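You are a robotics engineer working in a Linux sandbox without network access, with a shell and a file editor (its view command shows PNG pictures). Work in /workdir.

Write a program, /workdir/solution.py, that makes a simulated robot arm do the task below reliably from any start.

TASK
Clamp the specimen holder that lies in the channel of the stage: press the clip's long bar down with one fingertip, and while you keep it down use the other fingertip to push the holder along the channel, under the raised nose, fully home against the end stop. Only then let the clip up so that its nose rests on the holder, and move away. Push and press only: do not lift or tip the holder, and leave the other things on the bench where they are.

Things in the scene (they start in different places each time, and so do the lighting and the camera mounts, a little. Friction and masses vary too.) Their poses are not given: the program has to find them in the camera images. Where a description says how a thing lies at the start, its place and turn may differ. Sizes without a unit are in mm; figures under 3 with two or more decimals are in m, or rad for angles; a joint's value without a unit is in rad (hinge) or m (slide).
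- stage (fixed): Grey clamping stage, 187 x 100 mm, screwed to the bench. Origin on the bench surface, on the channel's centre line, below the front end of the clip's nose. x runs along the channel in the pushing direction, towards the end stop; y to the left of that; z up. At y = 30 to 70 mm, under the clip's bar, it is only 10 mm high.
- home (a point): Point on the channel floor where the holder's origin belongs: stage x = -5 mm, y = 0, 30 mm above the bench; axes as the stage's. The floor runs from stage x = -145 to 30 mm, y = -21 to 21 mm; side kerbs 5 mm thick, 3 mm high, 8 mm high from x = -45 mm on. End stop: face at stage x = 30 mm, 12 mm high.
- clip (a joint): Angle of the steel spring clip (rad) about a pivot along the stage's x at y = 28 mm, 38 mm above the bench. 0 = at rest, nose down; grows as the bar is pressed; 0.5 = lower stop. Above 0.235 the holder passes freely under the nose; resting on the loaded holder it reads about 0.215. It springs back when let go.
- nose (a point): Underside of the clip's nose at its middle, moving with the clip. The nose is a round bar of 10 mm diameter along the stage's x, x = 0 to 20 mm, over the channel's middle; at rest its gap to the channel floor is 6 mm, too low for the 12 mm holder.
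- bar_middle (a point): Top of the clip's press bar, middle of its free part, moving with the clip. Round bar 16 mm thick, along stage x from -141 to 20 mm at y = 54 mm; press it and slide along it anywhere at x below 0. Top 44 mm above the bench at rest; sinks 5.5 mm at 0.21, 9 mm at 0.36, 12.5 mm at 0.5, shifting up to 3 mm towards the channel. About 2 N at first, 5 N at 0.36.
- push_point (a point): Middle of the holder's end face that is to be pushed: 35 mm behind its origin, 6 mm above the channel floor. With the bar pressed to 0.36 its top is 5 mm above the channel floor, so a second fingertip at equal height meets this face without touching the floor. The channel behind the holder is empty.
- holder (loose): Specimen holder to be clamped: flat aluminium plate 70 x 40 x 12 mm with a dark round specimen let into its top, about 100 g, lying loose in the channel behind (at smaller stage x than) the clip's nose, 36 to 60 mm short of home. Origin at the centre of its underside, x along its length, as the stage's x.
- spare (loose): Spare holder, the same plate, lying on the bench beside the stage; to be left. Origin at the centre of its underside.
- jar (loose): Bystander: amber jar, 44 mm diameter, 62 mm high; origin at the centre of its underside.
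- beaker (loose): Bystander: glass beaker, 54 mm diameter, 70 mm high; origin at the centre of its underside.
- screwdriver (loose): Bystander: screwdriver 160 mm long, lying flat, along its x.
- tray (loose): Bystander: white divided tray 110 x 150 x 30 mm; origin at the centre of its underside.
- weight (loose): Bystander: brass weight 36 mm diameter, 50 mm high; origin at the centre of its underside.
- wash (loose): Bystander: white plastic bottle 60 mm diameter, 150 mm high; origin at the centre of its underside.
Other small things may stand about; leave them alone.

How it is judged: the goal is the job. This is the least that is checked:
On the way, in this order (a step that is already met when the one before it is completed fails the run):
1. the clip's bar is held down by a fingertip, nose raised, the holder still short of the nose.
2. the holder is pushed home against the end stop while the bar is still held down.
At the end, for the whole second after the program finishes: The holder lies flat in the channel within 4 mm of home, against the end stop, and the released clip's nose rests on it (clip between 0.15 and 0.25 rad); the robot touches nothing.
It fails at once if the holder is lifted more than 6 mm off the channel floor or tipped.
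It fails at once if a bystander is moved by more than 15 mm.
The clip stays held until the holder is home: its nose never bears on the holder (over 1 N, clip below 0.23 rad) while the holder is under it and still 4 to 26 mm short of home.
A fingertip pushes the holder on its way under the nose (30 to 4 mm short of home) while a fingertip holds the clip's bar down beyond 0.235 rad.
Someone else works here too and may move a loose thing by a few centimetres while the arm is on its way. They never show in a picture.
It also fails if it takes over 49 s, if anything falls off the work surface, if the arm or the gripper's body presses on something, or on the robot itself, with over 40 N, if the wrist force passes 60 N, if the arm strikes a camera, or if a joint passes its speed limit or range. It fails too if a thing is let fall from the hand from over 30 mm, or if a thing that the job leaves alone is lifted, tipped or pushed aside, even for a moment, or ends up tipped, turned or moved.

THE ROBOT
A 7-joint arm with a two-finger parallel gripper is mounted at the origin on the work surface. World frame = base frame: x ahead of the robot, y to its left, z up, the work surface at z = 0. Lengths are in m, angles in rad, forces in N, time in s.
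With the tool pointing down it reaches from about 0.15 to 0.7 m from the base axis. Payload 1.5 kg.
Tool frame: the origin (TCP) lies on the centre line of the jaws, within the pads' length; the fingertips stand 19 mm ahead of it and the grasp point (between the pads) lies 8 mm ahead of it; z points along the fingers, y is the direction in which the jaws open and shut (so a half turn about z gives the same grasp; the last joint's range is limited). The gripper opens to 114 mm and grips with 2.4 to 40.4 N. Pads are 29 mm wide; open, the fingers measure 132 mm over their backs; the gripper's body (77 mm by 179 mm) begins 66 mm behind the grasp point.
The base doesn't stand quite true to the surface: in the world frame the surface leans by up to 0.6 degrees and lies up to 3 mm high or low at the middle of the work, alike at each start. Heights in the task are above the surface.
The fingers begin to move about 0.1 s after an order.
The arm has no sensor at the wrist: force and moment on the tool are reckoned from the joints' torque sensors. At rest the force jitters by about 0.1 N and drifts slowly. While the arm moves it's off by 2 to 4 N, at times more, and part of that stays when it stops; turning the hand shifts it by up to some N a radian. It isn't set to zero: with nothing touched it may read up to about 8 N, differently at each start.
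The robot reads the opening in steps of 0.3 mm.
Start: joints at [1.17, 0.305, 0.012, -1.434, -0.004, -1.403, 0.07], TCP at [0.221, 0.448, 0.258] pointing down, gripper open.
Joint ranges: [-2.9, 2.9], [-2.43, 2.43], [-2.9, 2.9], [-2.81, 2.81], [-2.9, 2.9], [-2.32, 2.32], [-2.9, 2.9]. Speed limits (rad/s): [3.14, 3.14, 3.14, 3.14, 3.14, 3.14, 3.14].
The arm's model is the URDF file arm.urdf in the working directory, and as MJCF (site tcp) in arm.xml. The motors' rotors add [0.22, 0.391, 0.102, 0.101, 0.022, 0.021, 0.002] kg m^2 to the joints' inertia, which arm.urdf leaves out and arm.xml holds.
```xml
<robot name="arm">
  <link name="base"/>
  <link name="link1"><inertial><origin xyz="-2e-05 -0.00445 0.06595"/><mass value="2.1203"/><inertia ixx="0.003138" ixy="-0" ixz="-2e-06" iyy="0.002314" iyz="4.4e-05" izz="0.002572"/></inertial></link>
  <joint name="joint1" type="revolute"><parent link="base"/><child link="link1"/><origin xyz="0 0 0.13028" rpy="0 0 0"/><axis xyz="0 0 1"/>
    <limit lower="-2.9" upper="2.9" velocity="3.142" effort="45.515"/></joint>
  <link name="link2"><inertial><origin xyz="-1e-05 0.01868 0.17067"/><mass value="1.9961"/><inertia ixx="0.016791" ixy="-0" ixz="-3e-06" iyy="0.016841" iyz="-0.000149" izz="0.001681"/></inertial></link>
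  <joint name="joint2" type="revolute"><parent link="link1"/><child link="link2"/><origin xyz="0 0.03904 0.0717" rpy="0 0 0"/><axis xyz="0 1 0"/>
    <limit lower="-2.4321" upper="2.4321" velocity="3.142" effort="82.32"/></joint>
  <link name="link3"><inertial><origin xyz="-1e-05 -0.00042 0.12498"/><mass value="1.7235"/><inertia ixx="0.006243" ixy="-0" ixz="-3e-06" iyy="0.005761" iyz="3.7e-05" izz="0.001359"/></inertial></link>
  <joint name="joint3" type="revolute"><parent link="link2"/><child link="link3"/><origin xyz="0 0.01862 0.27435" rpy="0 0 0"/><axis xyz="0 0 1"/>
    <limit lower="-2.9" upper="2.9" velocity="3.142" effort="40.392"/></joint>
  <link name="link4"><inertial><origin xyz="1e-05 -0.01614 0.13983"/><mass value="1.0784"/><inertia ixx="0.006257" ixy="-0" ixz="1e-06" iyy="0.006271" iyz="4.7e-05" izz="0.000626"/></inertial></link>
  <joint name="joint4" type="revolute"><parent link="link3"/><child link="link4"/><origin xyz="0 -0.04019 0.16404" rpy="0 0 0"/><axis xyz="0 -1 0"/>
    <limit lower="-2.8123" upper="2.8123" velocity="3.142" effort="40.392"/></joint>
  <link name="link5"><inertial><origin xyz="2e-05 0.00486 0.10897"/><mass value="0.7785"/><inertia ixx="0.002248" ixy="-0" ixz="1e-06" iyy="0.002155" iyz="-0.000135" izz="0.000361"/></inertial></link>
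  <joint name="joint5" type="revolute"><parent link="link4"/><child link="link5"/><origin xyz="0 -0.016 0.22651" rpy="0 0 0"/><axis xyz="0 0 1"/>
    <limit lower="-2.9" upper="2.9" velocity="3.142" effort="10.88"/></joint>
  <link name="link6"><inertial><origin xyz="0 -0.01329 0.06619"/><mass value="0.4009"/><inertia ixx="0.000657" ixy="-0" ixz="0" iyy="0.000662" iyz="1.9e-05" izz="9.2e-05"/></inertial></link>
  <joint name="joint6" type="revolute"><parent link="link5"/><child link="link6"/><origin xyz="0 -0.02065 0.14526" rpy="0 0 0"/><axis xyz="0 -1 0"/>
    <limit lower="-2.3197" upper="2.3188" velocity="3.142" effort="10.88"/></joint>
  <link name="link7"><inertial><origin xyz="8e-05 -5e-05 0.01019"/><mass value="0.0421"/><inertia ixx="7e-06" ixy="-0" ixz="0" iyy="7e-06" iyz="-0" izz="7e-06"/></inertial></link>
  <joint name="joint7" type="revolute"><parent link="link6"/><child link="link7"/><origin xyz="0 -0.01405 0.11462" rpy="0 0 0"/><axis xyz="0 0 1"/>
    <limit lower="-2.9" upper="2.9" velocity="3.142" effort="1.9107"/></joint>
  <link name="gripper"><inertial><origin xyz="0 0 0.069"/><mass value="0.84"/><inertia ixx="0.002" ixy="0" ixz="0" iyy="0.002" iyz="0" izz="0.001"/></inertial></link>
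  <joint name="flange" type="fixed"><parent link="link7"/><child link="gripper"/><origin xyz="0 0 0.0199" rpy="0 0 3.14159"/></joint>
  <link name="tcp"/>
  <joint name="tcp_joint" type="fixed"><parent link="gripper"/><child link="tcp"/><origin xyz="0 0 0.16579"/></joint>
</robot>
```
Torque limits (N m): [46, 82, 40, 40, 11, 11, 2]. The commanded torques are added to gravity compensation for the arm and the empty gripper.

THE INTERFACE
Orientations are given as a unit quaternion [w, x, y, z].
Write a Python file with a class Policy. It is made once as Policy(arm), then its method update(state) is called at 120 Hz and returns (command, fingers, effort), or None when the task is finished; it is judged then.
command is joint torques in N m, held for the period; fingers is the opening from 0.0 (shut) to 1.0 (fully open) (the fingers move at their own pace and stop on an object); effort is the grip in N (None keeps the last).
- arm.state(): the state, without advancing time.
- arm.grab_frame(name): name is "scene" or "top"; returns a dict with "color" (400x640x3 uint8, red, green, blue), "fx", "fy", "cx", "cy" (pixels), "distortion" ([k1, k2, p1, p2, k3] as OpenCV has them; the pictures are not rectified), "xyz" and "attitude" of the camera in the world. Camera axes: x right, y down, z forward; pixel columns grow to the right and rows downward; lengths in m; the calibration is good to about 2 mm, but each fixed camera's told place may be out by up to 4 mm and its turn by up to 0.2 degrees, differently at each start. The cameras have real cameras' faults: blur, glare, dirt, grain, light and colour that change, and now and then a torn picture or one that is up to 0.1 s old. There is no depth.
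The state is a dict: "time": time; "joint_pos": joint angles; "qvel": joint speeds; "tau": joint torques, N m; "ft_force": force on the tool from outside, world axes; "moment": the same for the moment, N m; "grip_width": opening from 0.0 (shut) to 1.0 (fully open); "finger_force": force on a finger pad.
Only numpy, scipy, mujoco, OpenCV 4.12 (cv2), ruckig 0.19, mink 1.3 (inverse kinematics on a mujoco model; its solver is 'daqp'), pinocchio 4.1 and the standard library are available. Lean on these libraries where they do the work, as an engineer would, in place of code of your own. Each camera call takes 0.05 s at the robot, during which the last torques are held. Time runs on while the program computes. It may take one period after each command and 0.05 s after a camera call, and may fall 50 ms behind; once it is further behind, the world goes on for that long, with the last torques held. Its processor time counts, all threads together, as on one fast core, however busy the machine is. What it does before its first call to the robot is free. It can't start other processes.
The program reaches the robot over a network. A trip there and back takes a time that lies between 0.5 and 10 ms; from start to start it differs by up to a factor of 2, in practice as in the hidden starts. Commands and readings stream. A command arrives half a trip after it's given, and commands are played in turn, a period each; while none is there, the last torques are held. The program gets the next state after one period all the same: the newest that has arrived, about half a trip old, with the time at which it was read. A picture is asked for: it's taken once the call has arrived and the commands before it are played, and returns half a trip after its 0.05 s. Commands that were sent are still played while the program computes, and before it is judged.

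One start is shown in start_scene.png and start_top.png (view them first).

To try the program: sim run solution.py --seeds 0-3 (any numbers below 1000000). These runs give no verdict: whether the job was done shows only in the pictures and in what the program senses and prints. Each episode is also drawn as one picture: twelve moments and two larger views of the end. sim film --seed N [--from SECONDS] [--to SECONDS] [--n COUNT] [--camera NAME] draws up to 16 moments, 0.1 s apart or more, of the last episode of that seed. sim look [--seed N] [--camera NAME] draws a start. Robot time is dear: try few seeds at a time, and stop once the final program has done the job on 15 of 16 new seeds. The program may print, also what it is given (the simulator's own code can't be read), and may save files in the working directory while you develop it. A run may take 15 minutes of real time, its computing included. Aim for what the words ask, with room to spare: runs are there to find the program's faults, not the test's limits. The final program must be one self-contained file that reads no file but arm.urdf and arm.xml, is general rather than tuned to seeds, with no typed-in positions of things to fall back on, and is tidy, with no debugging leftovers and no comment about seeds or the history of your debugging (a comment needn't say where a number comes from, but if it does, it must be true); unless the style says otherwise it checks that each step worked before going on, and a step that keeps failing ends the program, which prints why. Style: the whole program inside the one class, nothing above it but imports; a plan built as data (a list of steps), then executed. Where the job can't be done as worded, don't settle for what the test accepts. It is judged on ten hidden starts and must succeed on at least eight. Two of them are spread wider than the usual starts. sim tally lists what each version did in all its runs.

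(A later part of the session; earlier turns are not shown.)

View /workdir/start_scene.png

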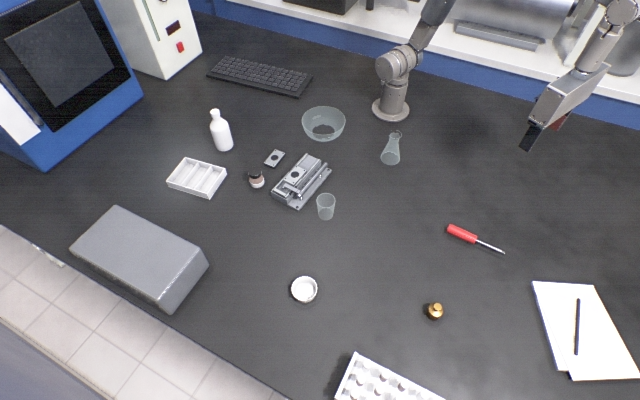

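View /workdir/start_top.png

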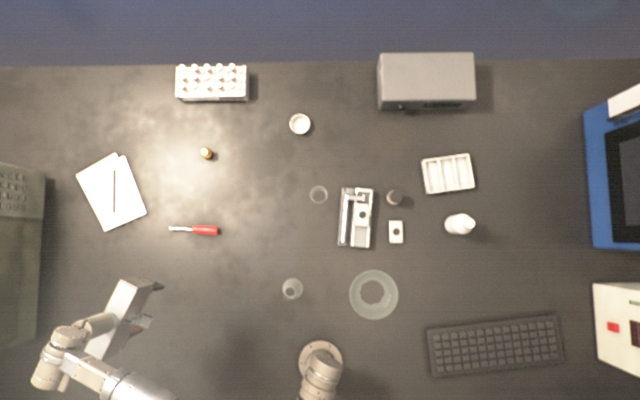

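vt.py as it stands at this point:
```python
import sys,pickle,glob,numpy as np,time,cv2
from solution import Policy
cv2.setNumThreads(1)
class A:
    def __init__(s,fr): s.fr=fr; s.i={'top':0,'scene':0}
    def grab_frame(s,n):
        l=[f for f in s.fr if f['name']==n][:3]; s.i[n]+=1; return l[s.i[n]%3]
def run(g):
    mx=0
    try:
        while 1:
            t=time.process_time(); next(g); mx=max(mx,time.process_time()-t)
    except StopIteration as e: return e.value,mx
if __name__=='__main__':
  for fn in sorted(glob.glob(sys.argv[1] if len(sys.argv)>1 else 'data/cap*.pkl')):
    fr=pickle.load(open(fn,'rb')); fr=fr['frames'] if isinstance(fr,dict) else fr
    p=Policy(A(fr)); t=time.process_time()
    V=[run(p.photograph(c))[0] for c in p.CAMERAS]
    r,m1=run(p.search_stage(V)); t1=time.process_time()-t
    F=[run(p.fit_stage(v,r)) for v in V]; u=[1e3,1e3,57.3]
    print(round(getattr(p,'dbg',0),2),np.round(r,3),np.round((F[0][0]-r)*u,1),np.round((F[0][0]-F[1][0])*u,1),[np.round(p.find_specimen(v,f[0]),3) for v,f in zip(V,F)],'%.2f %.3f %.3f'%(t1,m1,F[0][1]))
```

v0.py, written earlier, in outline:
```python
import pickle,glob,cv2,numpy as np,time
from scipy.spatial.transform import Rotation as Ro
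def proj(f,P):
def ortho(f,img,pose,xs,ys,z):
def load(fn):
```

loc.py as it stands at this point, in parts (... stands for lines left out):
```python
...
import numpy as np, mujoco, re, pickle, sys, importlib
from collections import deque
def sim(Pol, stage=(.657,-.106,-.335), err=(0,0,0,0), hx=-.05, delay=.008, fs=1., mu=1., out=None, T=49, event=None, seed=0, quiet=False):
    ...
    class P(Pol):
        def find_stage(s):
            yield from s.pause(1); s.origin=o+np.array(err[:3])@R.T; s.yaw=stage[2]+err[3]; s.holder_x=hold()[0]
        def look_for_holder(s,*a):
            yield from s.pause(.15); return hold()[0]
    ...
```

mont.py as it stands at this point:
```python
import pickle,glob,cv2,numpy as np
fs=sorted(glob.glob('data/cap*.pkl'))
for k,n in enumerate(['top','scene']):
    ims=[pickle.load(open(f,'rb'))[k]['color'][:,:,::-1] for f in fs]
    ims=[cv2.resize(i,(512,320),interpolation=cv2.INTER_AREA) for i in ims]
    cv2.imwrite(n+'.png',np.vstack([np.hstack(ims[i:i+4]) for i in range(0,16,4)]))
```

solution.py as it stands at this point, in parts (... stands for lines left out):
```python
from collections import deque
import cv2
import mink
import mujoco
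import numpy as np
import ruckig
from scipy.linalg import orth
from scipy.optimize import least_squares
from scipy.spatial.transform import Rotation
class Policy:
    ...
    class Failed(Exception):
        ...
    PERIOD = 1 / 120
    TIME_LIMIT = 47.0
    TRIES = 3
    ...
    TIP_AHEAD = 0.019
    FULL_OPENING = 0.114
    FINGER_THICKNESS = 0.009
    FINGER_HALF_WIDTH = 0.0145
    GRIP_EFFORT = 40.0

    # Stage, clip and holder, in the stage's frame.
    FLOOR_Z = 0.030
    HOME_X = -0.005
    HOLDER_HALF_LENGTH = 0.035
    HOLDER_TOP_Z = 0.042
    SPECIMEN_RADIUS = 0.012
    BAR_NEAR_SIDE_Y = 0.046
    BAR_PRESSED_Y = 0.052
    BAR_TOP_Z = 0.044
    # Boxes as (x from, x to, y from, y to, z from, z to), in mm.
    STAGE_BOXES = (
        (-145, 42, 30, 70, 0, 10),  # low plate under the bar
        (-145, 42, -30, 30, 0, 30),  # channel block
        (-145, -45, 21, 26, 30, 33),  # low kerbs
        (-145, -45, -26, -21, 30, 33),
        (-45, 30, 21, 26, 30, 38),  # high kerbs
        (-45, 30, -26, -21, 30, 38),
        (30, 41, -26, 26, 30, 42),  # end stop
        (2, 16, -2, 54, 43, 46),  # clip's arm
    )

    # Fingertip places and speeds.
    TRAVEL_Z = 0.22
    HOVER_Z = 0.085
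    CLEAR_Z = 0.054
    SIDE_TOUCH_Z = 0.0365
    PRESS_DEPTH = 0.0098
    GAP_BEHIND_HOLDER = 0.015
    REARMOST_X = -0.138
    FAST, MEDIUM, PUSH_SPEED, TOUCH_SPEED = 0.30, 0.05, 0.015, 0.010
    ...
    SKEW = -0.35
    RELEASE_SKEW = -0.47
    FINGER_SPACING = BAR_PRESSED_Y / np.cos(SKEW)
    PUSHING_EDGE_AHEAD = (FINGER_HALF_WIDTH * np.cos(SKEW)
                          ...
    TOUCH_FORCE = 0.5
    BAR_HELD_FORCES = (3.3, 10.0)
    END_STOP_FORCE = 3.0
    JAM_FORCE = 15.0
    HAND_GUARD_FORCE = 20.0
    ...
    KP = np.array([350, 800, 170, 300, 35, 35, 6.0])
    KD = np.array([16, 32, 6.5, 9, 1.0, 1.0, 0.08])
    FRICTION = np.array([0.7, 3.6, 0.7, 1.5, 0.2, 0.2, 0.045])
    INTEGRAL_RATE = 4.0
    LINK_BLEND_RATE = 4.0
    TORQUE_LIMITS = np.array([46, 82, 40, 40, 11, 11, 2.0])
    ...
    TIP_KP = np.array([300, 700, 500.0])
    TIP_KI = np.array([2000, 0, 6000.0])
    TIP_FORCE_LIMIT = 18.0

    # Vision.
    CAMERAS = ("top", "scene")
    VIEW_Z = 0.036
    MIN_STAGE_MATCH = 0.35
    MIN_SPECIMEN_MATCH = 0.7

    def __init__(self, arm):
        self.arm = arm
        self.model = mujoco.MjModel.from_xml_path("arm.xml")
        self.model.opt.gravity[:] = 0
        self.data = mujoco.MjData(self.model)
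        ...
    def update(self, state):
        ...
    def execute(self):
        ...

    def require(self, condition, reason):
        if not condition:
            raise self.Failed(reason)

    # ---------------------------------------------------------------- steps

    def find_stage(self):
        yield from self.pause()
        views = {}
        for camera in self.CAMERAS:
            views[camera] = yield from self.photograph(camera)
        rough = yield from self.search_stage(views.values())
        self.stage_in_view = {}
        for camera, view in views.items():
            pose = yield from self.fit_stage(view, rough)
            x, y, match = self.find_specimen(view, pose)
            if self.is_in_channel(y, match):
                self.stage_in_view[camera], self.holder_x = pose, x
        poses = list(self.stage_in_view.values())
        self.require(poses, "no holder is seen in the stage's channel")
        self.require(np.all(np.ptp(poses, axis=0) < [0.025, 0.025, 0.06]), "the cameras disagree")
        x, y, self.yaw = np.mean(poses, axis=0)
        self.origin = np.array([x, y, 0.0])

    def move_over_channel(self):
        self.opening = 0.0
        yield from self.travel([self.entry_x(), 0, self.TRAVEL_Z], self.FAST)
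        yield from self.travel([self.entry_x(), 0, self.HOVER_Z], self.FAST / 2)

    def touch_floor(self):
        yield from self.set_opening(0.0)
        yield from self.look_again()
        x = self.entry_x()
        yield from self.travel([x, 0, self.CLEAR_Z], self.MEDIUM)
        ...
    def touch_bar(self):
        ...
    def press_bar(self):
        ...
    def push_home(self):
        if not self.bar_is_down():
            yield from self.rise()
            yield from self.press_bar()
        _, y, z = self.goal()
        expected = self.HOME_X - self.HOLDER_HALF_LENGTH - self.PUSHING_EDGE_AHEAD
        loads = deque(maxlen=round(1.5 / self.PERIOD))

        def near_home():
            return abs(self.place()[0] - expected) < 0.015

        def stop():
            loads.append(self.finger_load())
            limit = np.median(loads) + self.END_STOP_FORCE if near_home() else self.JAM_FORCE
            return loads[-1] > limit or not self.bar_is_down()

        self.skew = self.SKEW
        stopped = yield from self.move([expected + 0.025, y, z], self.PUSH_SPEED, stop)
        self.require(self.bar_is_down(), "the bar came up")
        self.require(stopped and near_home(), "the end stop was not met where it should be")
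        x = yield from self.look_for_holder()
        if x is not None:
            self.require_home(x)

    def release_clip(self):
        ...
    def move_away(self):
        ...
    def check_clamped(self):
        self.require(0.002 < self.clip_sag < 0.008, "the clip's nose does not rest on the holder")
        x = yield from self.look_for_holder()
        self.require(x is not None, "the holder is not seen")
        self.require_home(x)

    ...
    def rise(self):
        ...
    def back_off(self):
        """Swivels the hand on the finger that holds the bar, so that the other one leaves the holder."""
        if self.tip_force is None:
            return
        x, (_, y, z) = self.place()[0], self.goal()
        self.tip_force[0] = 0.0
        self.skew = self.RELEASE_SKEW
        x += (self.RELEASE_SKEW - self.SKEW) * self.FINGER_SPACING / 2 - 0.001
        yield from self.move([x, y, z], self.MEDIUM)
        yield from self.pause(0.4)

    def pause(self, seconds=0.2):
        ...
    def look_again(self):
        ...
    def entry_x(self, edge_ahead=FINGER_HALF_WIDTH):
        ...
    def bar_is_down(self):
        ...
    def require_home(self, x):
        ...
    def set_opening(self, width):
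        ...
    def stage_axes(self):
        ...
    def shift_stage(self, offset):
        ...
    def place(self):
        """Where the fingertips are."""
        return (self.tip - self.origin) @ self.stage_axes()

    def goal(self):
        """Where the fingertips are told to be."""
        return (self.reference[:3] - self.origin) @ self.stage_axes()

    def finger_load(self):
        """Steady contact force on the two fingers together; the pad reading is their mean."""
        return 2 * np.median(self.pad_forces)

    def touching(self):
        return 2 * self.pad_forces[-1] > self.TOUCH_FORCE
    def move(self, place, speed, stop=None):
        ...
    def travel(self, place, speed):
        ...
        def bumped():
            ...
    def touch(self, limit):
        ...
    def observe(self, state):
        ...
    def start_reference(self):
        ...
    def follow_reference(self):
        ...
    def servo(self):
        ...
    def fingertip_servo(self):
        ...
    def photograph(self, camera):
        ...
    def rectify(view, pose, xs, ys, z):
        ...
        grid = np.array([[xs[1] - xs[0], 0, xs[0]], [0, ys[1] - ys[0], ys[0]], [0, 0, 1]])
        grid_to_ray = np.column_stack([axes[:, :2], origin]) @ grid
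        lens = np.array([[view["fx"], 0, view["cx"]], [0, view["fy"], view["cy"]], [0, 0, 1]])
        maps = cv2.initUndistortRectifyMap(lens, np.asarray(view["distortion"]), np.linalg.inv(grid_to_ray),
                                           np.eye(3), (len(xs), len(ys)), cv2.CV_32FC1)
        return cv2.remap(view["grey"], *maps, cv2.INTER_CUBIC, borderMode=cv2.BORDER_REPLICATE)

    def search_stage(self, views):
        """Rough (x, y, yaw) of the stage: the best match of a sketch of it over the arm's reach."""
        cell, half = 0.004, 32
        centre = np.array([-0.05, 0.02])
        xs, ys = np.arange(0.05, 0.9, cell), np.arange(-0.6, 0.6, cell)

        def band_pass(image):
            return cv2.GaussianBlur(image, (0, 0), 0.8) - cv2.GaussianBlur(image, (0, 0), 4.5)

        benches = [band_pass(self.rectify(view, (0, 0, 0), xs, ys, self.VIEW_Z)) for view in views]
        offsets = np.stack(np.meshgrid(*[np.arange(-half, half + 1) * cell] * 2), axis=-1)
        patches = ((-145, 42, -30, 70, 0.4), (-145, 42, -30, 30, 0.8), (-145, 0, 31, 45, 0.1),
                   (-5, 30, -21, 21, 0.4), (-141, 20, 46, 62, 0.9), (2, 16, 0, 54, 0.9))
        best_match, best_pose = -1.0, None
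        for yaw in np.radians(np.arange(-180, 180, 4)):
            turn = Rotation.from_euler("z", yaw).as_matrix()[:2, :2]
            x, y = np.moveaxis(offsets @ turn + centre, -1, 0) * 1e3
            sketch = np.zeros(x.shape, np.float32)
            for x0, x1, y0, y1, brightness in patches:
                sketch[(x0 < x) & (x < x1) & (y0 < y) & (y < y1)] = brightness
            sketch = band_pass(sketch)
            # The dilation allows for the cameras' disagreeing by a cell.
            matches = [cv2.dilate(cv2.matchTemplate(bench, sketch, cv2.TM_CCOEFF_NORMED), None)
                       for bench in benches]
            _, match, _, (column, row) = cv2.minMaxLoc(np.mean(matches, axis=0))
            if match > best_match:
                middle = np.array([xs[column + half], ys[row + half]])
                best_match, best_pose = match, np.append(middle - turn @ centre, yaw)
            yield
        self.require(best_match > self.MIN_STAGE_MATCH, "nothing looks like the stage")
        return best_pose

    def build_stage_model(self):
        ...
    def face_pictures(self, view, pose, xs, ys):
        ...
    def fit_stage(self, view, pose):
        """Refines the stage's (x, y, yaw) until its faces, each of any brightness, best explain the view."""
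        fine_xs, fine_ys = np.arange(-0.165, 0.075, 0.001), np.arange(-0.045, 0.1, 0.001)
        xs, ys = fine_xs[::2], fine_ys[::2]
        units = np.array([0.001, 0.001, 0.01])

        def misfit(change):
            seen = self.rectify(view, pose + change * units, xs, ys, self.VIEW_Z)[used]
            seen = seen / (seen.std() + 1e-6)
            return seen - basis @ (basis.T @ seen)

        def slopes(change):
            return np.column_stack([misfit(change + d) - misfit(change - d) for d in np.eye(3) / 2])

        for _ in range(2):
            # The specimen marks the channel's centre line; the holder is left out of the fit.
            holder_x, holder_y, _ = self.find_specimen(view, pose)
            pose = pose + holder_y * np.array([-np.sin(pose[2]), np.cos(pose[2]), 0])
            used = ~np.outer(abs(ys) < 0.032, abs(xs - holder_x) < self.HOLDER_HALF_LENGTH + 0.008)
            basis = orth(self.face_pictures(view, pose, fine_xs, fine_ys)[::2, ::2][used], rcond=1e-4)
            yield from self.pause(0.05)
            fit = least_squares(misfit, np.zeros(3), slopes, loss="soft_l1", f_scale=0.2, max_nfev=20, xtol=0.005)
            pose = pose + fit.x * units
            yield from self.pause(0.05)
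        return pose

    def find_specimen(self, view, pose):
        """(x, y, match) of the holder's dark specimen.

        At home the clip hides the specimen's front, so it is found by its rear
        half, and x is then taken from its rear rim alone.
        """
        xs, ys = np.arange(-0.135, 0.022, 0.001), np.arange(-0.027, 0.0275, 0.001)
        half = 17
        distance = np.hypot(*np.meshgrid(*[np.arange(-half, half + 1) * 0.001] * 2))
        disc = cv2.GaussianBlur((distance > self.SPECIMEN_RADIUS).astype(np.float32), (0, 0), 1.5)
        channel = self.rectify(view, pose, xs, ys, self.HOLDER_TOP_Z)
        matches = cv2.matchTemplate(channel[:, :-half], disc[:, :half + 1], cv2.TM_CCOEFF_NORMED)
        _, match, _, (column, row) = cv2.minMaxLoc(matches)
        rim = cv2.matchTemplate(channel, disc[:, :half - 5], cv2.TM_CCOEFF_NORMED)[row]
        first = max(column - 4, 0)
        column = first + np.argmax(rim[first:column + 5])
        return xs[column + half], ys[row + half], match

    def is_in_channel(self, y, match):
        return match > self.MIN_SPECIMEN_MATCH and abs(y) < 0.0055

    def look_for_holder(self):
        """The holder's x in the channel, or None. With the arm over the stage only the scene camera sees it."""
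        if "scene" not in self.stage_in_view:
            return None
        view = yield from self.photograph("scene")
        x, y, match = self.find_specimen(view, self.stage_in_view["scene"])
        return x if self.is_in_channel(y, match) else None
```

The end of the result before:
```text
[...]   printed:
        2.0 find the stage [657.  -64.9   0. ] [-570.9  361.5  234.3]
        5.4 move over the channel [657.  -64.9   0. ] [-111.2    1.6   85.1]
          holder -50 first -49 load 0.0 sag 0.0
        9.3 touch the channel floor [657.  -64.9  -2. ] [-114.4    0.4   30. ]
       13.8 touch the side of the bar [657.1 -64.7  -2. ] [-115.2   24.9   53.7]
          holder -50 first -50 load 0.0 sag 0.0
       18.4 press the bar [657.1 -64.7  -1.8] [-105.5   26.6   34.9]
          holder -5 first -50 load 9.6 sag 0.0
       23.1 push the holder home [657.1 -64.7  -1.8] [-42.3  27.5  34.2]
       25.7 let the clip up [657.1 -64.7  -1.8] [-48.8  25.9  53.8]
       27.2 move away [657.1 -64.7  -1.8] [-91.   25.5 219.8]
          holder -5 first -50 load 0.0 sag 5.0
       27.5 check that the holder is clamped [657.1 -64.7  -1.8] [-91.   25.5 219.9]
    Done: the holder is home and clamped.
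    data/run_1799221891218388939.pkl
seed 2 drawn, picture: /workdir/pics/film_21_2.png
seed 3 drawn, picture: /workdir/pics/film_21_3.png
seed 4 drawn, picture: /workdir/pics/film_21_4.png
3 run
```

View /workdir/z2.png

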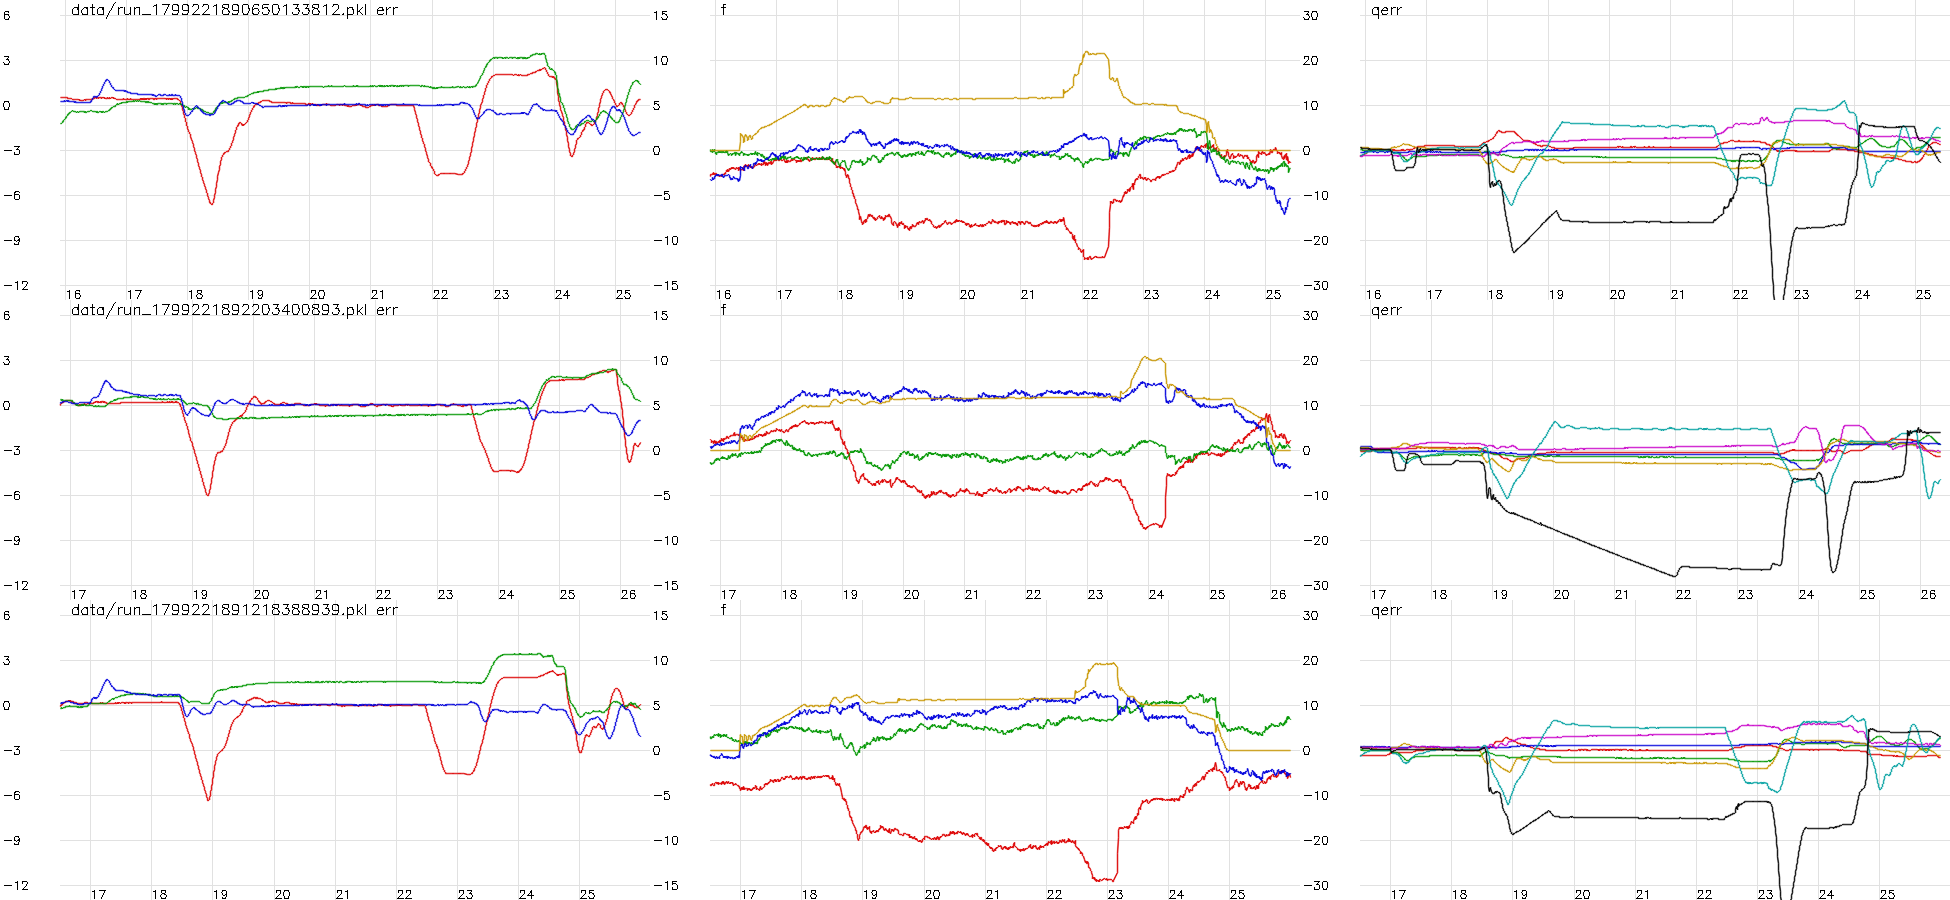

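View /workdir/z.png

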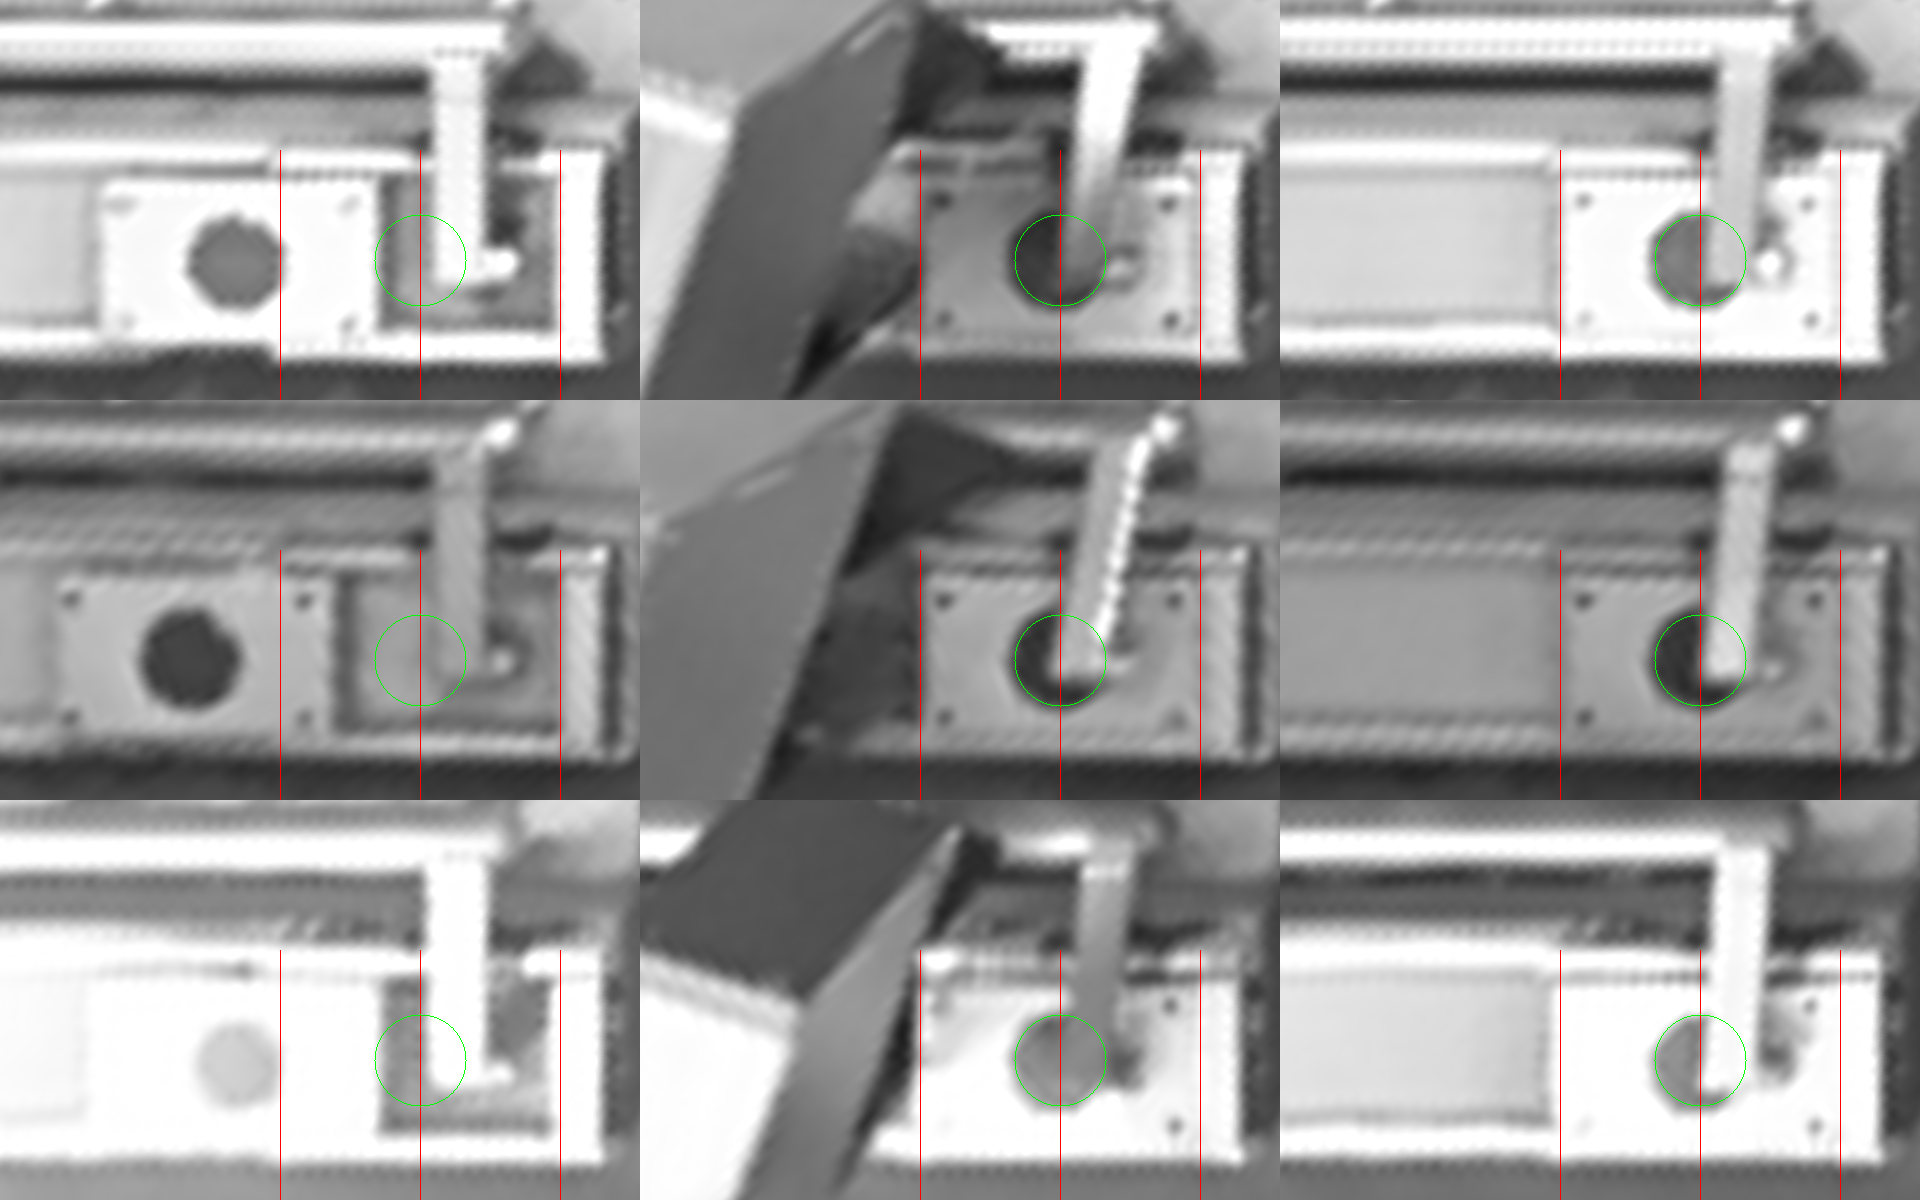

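```bash
cd /workdir; python - <<'E'
s=open('solution.py').read()
def rep(a,b):
    global s
    assert a in s,a
    s=s.replace(a,b)
rep("""        self.skew = self.RELEASE_SKEW
        x += (self.RELEASE_SKEW - self.SKEW) * self.FINGER_SPACING / 2 - 0.001
        yield from self.move([x, y, z], self.MEDIUM)
""","""        pivot = np.array([x - 0.001, y, z]) + self.bar_finger_offset()
        self.skew = self.RELEASE_SKEW
        yield from self.move(pivot - self.bar_finger_offset(), self.MEDIUM)
""")
rep("    def finger_load(self):",'''    def bar_finger_offset(self):
        return np.array([-np.sin(self.skew), np.cos(self.skew), 0]) * self.FINGER_SPACING / 2

    def finger_load(self):''')
rep("        _, y, z = self.goal()\n        expected = self.HOME_X","        y, z = self.BAR_PRESSED_Y / 2, self.BAR_TOP_Z - self.PRESS_DEPTH\n        expected = self.HOME_X")
rep("""        x = yield from self.look_for_holder()
        if x is not None:
            self.require_home(x)
""","""        # The hand hides the channel behind the holder, so only the part near home is searched.
        x = yield from self.look_for_holder(from_x=self.HOME_X - 0.018)
        if x is not None:
            self.require_home(x)
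""")
rep("def find_specimen(self, view, pose):","def find_specimen(self, view, pose, from_x=REARMOST_HOLDER_X):")
rep("""        xs, ys = np.arange(-0.135, 0.022, 0.001), np.arange(-0.027, 0.0275, 0.001)
        half = 17
""","""        half = 17
        xs, ys = np.arange(from_x - half * 0.001, 0.022, 0.001), np.arange(-0.027, 0.0275, 0.001)
""")
rep("def look_for_holder(self):","def look_for_holder(self, from_x=REARMOST_HOLDER_X):")
rep('self.stage_in_view["scene"])','self.stage_in_view["scene"], from_x)')
rep("    HOLDER_HALF_LENGTH =","    REARMOST_HOLDER_X = -0.110\n    HOLDER_HALF_LENGTH =")
rep("MIN_SPECIMEN_MATCH = 0.7","MIN_SPECIMEN_MATCH = 0.78")
open('solution.py','w').write(s)
w=open('wrap.txt').read().replace("look_for_holder(s):","look_for_holder(s,**k):").replace("super().look_for_holder()","super().look_for_holder(**k)"); open('wrap.txt','w').write(w)
w=open('loc.py').read().replace("look_for_holder(s,*a)","look_for_holder(s,**a)"); open('loc.py','w').write(w)
E
cat > gl.py <<'E'
from vt import *
from v0 import proj
rng=np.random.default_rng(0)
for fn in sorted(glob.glob('data/cap*.pkl')):
    fr=pickle.load(open(fn,'rb')); p=Policy(A(fr)); run(p.find_stage()); o=p.origin.copy(); yw=p.yaw; out=[]
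    for cam,amp in(('top',130),('top',400),('scene',130),('scene',400)):
        g=[]
        for f in fr:
            f=dict(f)
            if f['name']==cam:
                u=proj(f,o+[-.05,.02,.03]); Y,X=np.mgrid[:400,:640]
                f['color']=np.clip(f['color']+amp*np.exp(-((X-u[0])**2+(Y-u[1])**2)/2/50**2)[...,None],0,255).astype(np.uint8)
            g.append(f)
        q=Policy(A(g))
        try: run(q.find_stage()); out.append('%d %4.0f %4.0f %4.1f'%(len(q.stage_in_view),*(q.origin-o)[:2]*1e3,(q.yaw-yw)*57.3))
        except Policy.Failed as e: out.append(str(e)[:16])
    print(' | '.join(out))
E
cat > lt2.py <<'E'
from loc import *
from solution import Policy
def mover(t,dx):
    done=[]
    def ev(d,R,p):
        if d.time>t and not done: d.qpos[8:11]+=R@[dx,0,0]; done.append(1)
    return ev
for t,dx,hx in((3,-.025,-.06),(5,-.03,-.05),(13.6,-.03,-.05),(13.6,.02,-.062)):
    print('moved',t,dx,hx); sim(Policy,hx=hx,event=mover(t,dx),delay=.005)
def jam(d,R,p):
    x=((d.qpos[8:11]-[.657,-.106,0])@R)[0]
    d.qfrc_applied[8:11]=R@[-3000*max(0,x+.03),0,0]-d.qvel[8:11]*10*(x>-.03)
print('jam'); sim(Policy,event=jam,delay=.005)
E
export OMP_NUM_THREADS=1; python gl.py; python lt2.py
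```

```text
2    1   -1  0.0 | no holder is see | 1    2   -1  0.3 | no holder is see
2    1    0 -0.2 | 1 -140  507 48.0 | 2    0    1  0.1 | 1 -153  520 47.1
1    3   -2 -0.1 | no holder is see | 2    0    0 -0.1 | 1   -3    2  0.1
2    1   -0 -0.3 | no holder is see | 2   -0   -1 -0.2 | no holder is see
1    1   -2 -0.1 | no holder is see | 2    0   -1  0.1 | 1   -1    2  0.1
1    1    2  0.2 | 1 -132  463 109.5 | 1 -146  462 111.6 | 1 -146  462 111.6
1   -0    1 -0.3 | no holder is see | 2   -0   -0 -0.0 | no holder is see
1    3    1  0.1 | no holder is see | 1   -3   -1 -0.1 | no holder is see
2    0    0  0.0 | 1    3    1  0.1 | 2    1   -0  0.2 | 1   -3   -1 -0.1
1   -2    0  0.1 | no holder is see | 2    0   -1 -0.0 | no holder is see
2    1    1  0.2 | 1 -226  372 54.8 | 2    1   -0  0.1 | 1 -223  376 54.1
no holder is see | nothing looks li | 1   -3   -0 -0.1 | no holder is see
1    3    0 -0.1 | nothing looks li | 2    0   -0  0.0 | 1   -2   -0  0.1
1   -1   -1 -0.1 | nothing looks li | 2    0   -0 -0.1 | 1    1    1  0.1
1    2    2  0.2 | no holder is see | 2    0   -0  0.0 | no holder is see
1    2    1  0.0 | no holder is see | 2    0   -0  0.1 | no holder is see
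moved 3 -0.025 -0.06
Done: the holder is home and clamped.
t 27.6 holder x -5.0 lift 0.0 clip end 0.200 min-while-under 0.381 maxff 5.6
moved 5 -0.03 -0.05
Step 'touch the channel floor' failed (try 1): met something 12 mm above the floor.
Done: the holder is home and clamped.
t 30.1 holder x -5.1 lift 0.1 clip end 0.200 min-while-under 0.379 maxff 5.6
moved 13.6 -0.03 -0.05
Step 'press the bar' failed (try 1): a finger came down on something rigid.
Done: the holder is home and clamped.
t 30.6 holder x -5.1 lift 0.1 clip end 0.200 min-while-under 0.378 maxff 6.4
moved 13.6 0.02 -0.062
Done: the holder is home and clamped.
t 25.9 holder x -5.1 lift 0.1 clip end 0.200 min-while-under 0.377 maxff 5.5
jam
Step 'push the holder home' failed (try 1): the end stop was not met where it should be.
Step 'push the holder home' failed (try 2): the end stop was not met where it should be.
Step 'push the holder home' failed (try 3): the end stop was not met where it should be.
Stopped: could not push the holder home.
t 24.7 holder x -28.8 lift 0.3 clip end 0.375 min-while-under 0.365 maxff 8.9
```

```bash
cd /workdir; python - <<'E'
s=open('solution.py').read()
def rep(a,b):
    global s
    assert a in s,a
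    s=s.replace(a,b)
def between(a,b,new):
    global s
    i=s.index(a); j=s.index(b,i); s=s[:i]+new+s[j:]
between('    def find_stage','    def move_over','''    def find_stage(self):
        yield from self.pause()
        views, candidates = {}, []
        for camera in self.CAMERAS:
            views[camera] = yield from self.photograph(camera)
            candidates.append((yield from self.search_stage(views[camera])))
        # Glare may blind either camera, so each one's find is tried, the better first.
        for match, rough in sorted(candidates, key=lambda candidate: -candidate[0]):
            self.require(match > self.MIN_STAGE_MATCH, "nothing looks like the stage with its holder")
            self.stage_in_view = {}
            for camera, view in views.items():
                pose, unexplained = yield from self.fit_stage(view, rough)
                x, y, match = self.find_specimen(view, pose)
                near = np.all(abs(pose - rough) < [0.02, 0.02, 0.1])
                if near and unexplained < self.MAX_UNEXPLAINED and self.is_in_channel(y, match):
                    self.stage_in_view[camera], self.holder_x = pose, x
            if self.stage_in_view:
                break
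        self.require(self.stage_in_view, "nothing looks like the stage with its holder")
        x, y, self.yaw = np.mean(list(self.stage_in_view.values()), axis=0)
        self.origin = np.array([x, y, 0.0])

''')
rep('''search_stage(self, views):
        """Rough (x, y, yaw) of the stage: the best match of a sketch of it over the arm's reach."""''','''search_stage(self, view):
        """The best match of a sketch of the stage over the arm's reach, and its rough (x, y, yaw)."""''')
rep("benches = [band_pass(self.rectify(view, (0, 0, 0), xs, ys, self.VIEW_Z)) for view in views]","bench = band_pass(self.rectify(view, (0, 0, 0), xs, ys, self.VIEW_Z))")
between("            sketch = band_pass(sketch)","            if match > best_match","""            matches = cv2.matchTemplate(bench, band_pass(sketch), cv2.TM_CCOEFF_NORMED)
            _, match, _, (column, row) = cv2.minMaxLoc(matches)
""")
rep('''        self.require(best_match > self.MIN_STAGE_MATCH, "nothing looks like the stage")
        return best_pose''','        return best_match, best_pose')
rep("        return pose\n","        return pose, fit.fun.var()\n")
rep('''each of any brightness, best explain the view."""''','''each of any brightness, best explain the view.

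        Gives that pose and the share of the view's variance that is left unexplained.
        """''')
rep("    MIN_SPECIMEN_MATCH =","    MAX_UNEXPLAINED = 0.35\n    MIN_SPECIMEN_MATCH =")
open('solution.py','w').write(s)
E
cat > gl2.py <<'E'
from vt import *
from v0 import proj
for fn in sorted(glob.glob('data/cap*.pkl')):
    fr=pickle.load(open(fn,'rb')); p=Policy(A(fr)); run(p.find_stage()); o=p.origin.copy(); out=[]
    for cam in p.CAMERAS:
      for amp in(0,130,400):
        v=run(p.photograph(cam))[0]; u=proj(v,o+[-.05,.02,.03]); Y,X=np.mgrid[:400,:640]
        v['grey']=np.clip(v['grey']+amp*np.exp(-((X-u[0])**2+(Y-u[1])**2)/2/50**2),0,255).astype(np.float32)
        m,r=run(p.search_stage(v))[0]; pose,un=run(p.fit_stage(v,r))[0]; x,y,mm=p.find_specimen(v,pose)
        out.append('%s %.2f %.2f %.2f'%('T' if np.linalg.norm(pose[:2]-o[:2])<.012 else '-',m,un,mm))
    print(len(p.stage_in_view),' | '.join(out))
E
export OMP_NUM_THREADS=1; python gl2.py; python gl.py
```

```text
2 T 0.79 0.12 0.98 | T 0.58 0.15 0.82 | - 0.35 0.30 0.51 | T 0.60 0.18 0.99 | T 0.53 0.19 0.70 | - 0.49 0.38 0.48
2 T 0.82 0.15 0.98 | T 0.73 0.19 0.89 | - 0.51 0.25 0.53 | - 0.58 0.46 0.58 | - 0.58 0.46 0.58 | - 0.58 0.46 0.58
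2 T 0.78 0.18 0.98 | - 0.57 0.34 0.91 | - 0.56 0.26 0.73 | T 0.66 0.15 0.99 | T 0.53 0.14 0.96 | - 0.41 0.22 0.75
2 T 0.74 0.14 0.99 | T 0.64 0.13 0.84 | - 0.49 0.42 0.71 | T 0.57 0.12 0.99 | - 0.47 0.30 0.61 | - 0.47 0.31 0.61
2 T 0.82 0.19 0.97 | T 0.53 0.27 0.72 | - 0.40 0.47 0.71 | T 0.64 0.20 0.99 | T 0.55 0.27 0.95 | - 0.54 0.35 0.52
2 T 0.71 0.10 0.95 | - 0.58 0.47 0.82 | - 0.58 0.32 0.80 | T 0.54 0.20 0.99 | - 0.45 0.36 0.62 | - 0.45 0.30 0.63
2 T 0.80 0.17 0.98 | T 0.65 0.20 0.64 | - 0.51 0.18 0.37 | - 0.50 0.33 0.72 | - 0.50 0.35 0.70 | - 0.50 0.38 0.66
2 T 0.73 0.06 0.96 | - 0.58 0.31 0.65 | - 0.57 0.18 0.70 | T 0.57 0.15 0.99 | - 0.42 0.32 0.62 | - 0.42 0.23 0.73
2 T 0.79 0.09 0.98 | T 0.68 0.12 0.85 | - 0.41 0.15 0.43 | T 0.72 0.12 0.99 | - 0.46 0.25 0.47 | - 0.43 0.15 0.40
2 T 0.84 0.20 0.94 | - 0.45 0.38 0.53 | - 0.45 0.36 0.57 | T 0.62 0.19 0.99 | T 0.53 0.20 0.97 | - 0.48 0.70 0.76
2 T 0.69 0.10 0.98 | T 0.73 0.09 0.88 | - 0.57 0.33 0.34 | T 0.57 0.12 0.99 | T 0.49 0.14 0.96 | - 0.39 0.29 0.40
2 T 0.73 0.14 0.92 | - 0.53 0.22 -0.04 | - 0.42 0.26 0.62 | T 0.52 0.16 0.97 | - 0.50 0.29 0.15 | - 0.49 0.20 -0.04
2 T 0.84 0.09 0.96 | T 0.71 0.23 0.75 | - 0.40 0.49 0.63 | T 0.52 0.18 0.98 | T 0.44 0.13 0.97 | - 0.41 0.38 0.18
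2 T 0.79 0.10 0.98 | T 0.68 0.18 0.57 | - 0.35 0.30 0.68 | - 0.57 0.41 0.31 | - 0.57 0.41 0.32 | - 0.57 0.38 0.35
2 T 0.81 0.14 0.97 | - 0.54 0.32 0.54 | - 0.54 0.31 0.52 | - 0.54 0.34 0.49 | - 0.54 0.34 0.50 | - 0.54 0.34 0.50
2 T 0.71 0.11 0.96 | - 0.58 0.25 0.52 | - 0.58 0.27 0.43 | - 0.55 0.30 0.56 | - 0.55 0.76 0.62 | - 0.55 0.61 0.61
2    1   -1  0.0 | 1   -2    1 -0.3 | 1    2   -1  0.3 | 1    2   -1  0.3
2    1    0 -0.2 | nothing looks li | 2   -0   -0 -0.1 | 1   -0   -1 -0.2
1    3   -2 -0.2 | 1    3   -2 -0.2 | 2    0    0 -0.1 | 1   -3    2  0.1
2    0   -0 -0.3 | 1   -4   -1 -0.2 | 2   -0   -1 -0.2 | 1    4    1  0.3
1    1   -1  0.0 | 1    1   -1  0.0 | 2    0   -1  0.0 | 1   -1    1 -0.0
1    1    2  0.2 | 1    1    2  0.2 | 1   -1   -2 -0.2 | 1   -1   -2 -0.2
1   -0    1 -0.3 | nothing looks li | 2   -1   -1 -0.1 | 1    0   -1  0.3
1    3    1  0.1 | 1    3    1  0.1 | 1   -3   -1 -0.1 | 1   -3   -1 -0.1
2    0    0  0.0 | 1    3    1  0.1 | 2    1   -0  0.2 | 1   -3   -1 -0.1
1   -2    0  0.1 | 1   -2    0  0.1 | 2    0   -1 -0.0 | 1    2   -0 -0.1
2    1    1  0.2 | 1    2    2 -0.1 | 2    1   -0  0.1 | 1   -2   -2  0.1
1    3    0  0.1 | 1    3    0  0.1 | 1   -3   -0 -0.1 | 1   -3   -0 -0.1
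1    2    0 -0.1 | 1    2    0 -0.1 | 2    0   -0  0.0 | 1   -2   -0  0.1
1   -1   -1 -0.1 | nothing looks li | 2    0   -0 -0.1 | 1    1    1  0.1
nothing looks li | nothing looks li | 2    0    0  0.0 | 1   -2   -1 -0.1
nothing looks li | nothing looks li | 2    0   -0  0.1 | 1   -2   -1 -0.0
```

```bash
cd /workdir; python - <<'E'
s=open('solution.py').read()
def rep(a,b):
    global s
    assert a in s,a
    s=s.replace(a,b)
def between(a,b,new):
    global s
    i=s.index(a); j=s.index(b,i); s=s[:i]+new+s[j:]
between("        patches = (","        best_match, best_pose = -1","""        # What lies below the rectified plane seems shifted towards the camera, by this much per unit of depth.
        parallax = (view["xyz"][:2] - np.array([xs.mean(), ys.mean()])) / view["xyz"][2]
""")
between("            x, y = np.moveaxis(offsets","            matches = cv2","""            sketch = np.zeros(offsets.shape[:2], np.float32)
            for x0, x1, y0, y1, z, brightness in self.STAGE_SKETCH:
                shifted = offsets - parallax * (self.VIEW_Z - z / 1e3)
                x, y = np.moveaxis(shifted @ turn + centre, -1, 0) * 1e3
                sketch[(x0 < x) & (x < x1) & (y0 < y) & (y < y1)] = brightness
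""")
rep("    # Fingertip places and speeds.","""    # Level patches as (x from, x to, y from, y to, z, brightness), in mm, from the lowest up.
    STAGE_SKETCH = (
        (-145, 42, -30, 70, 10, 0.45),  # low plate
        (-145, 10, 28, 46, 20, 0.15),  # shade between block and bar
        (-145, 42, -28, 28, 33, 0.8),  # channel block
        (-145, -90, -21, 21, 30, 0.6),  # floor behind the holder
        (-15, 30, -21, 21, 30, 0.35),  # floor under the clip
        (-141, 20, 46, 62, 38, 0.9),  # bar
        (2, 16, 0, 54, 46, 0.8),  # clip's arm
    )

    # Fingertip places and speeds.""")
rep("MAX_UNEXPLAINED = 0.35","MAX_UNEXPLAINED = 0.32")
open('solution.py','w').write(s)
E
export OMP_NUM_THREADS=1; python gl2.py; python gl.py
```

```text
2 T 0.81 0.12 0.98 | T 0.57 0.15 0.82 | - 0.36 0.59 0.73 | T 0.66 0.18 0.99 | T 0.56 0.19 0.70 | - 0.51 0.32 0.60
2 T 0.84 0.15 0.98 | T 0.71 0.19 0.89 | - 0.52 0.25 0.53 | - 0.59 0.46 0.59 | - 0.59 0.46 0.59 | - 0.59 0.47 0.59
2 T 0.79 0.18 0.98 | - 0.56 0.34 0.91 | - 0.55 0.26 0.73 | T 0.69 0.15 0.99 | T 0.55 0.14 0.96 | - 0.47 0.14 0.81
2 T 0.75 0.14 0.99 | T 0.63 0.14 0.84 | - 0.50 0.42 0.71 | T 0.68 0.12 0.99 | T 0.52 0.19 0.98 | - 0.53 0.13 0.21
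2 T 0.82 0.19 0.97 | T 0.51 0.27 0.72 | - 0.40 0.46 0.71 | T 0.65 0.20 0.99 | T 0.60 0.27 0.95 | - 0.52 0.34 0.52
2 T 0.72 0.10 0.95 | - 0.58 0.47 0.82 | - 0.58 0.32 0.80 | T 0.58 0.20 0.99 | - 0.48 0.33 0.70 | - 0.47 0.29 0.72
2 T 0.82 0.17 0.98 | T 0.62 0.20 0.64 | - 0.54 0.19 0.19 | T 0.53 0.14 0.99 | - 0.47 0.20 0.84 | - 0.47 0.20 0.85
2 T 0.71 0.06 0.96 | - 0.57 0.32 0.65 | - 0.56 0.18 0.71 | T 0.57 0.15 0.99 | - 0.48 0.15 0.81 | - 0.48 0.15 0.82
2 T 0.80 0.09 0.98 | T 0.67 0.12 0.85 | - 0.41 0.07 0.10 | T 0.67 0.12 0.99 | T 0.45 0.21 0.87 | - 0.43 0.15 0.41
2 T 0.83 0.20 0.94 | - 0.43 0.47 0.53 | - 0.43 0.44 0.57 | T 0.68 0.19 0.99 | T 0.60 0.20 0.97 | - 0.50 0.11 0.58
2 T 0.73 0.10 0.98 | T 0.72 0.09 0.88 | - 0.56 0.33 0.34 | T 0.63 0.12 0.99 | T 0.56 0.15 0.96 | - 0.46 0.11 0.92
2 T 0.73 0.14 0.92 | - 0.54 0.22 -0.04 | - 0.43 0.40 0.60 | T 0.59 0.16 0.97 | - 0.42 0.53 0.65 | - 0.42 0.53 0.65
2 T 0.84 0.09 0.96 | T 0.68 0.23 0.75 | - 0.42 0.49 0.63 | T 0.60 0.18 0.99 | T 0.48 0.13 0.97 | - 0.42 0.38 0.17
2 T 0.80 0.10 0.98 | T 0.67 0.18 0.57 | - 0.35 0.30 0.68 | T 0.62 0.16 0.99 | - 0.59 0.41 0.33 | - 0.59 0.40 0.35
2 T 0.82 0.14 0.97 | - 0.56 0.32 0.54 | - 0.57 0.31 0.52 | T 0.60 0.23 0.97 | T 0.61 0.21 0.98 | - 0.58 0.35 0.50
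2 T 0.72 0.11 0.96 | - 0.58 0.26 0.20 | - 0.58 0.28 0.11 | T 0.61 0.17 0.99 | - 0.60 0.73 0.58 | - 0.60 0.61 0.61
2    1   -1  0.0 | 1   -2    1 -0.3 | 1    2   -1  0.3 | 1    2   -1  0.3
2    1    0 -0.2 | nothing looks li | 2   -0   -0 -0.1 | 1   -0   -1 -0.2
1    3   -2 -0.1 | 1    3   -2 -0.1 | 2    0    0 -0.1 | 1   -3    2  0.1
2    0   -0 -0.3 | 1   -4   -1 -0.2 | 2   -0   -1 -0.2 | 1    4    1  0.3
1    1   -1 -0.0 | 1    1   -1 -0.0 | 2    0   -1  0.0 | 1   -1    1 -0.0
1    1    2  0.2 | 1    1    2  0.2 | 1   -1   -2 -0.2 | 1   -1   -2 -0.2
1   -0    1 -0.3 | 1   -0    1 -0.3 | 2   -1   -1 -0.1 | 1    0   -1  0.3
1    3    1  0.1 | 1    3    1  0.1 | 1   -3   -1 -0.1 | 1   -3   -1 -0.1
2    0    0  0.0 | 1    3    1  0.1 | 2    1   -0  0.2 | 1   -3   -1 -0.1
1   -2    0  0.1 | 1   -2    0  0.1 | 2    0   -1 -0.0 | 1    2   -0 -0.1
2    1    1  0.2 | 1    2    2 -0.1 | 2    1   -0  0.1 | 1   -2   -2  0.1
1    3    0  0.1 | 1    3    0  0.1 | 1   -3   -0 -0.1 | 1   -3   -0 -0.1
1    2    0 -0.1 | 1    2    0 -0.1 | 2    0   -0  0.0 | 1   -2   -0  0.1
1   -1   -1 -0.1 | 1   -1   -0 -0.2 | 2    0   -0 -0.1 | 1    1    1  0.1
1    2    2  0.1 | 1    2    2  0.1 | 2    0    0  0.0 | 1   -2   -1 -0.1
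1    2    1 -0.0 | 1    2    1 -0.0 | 2    0   -0  0.0 | 1   -2   -1 -0.1
```

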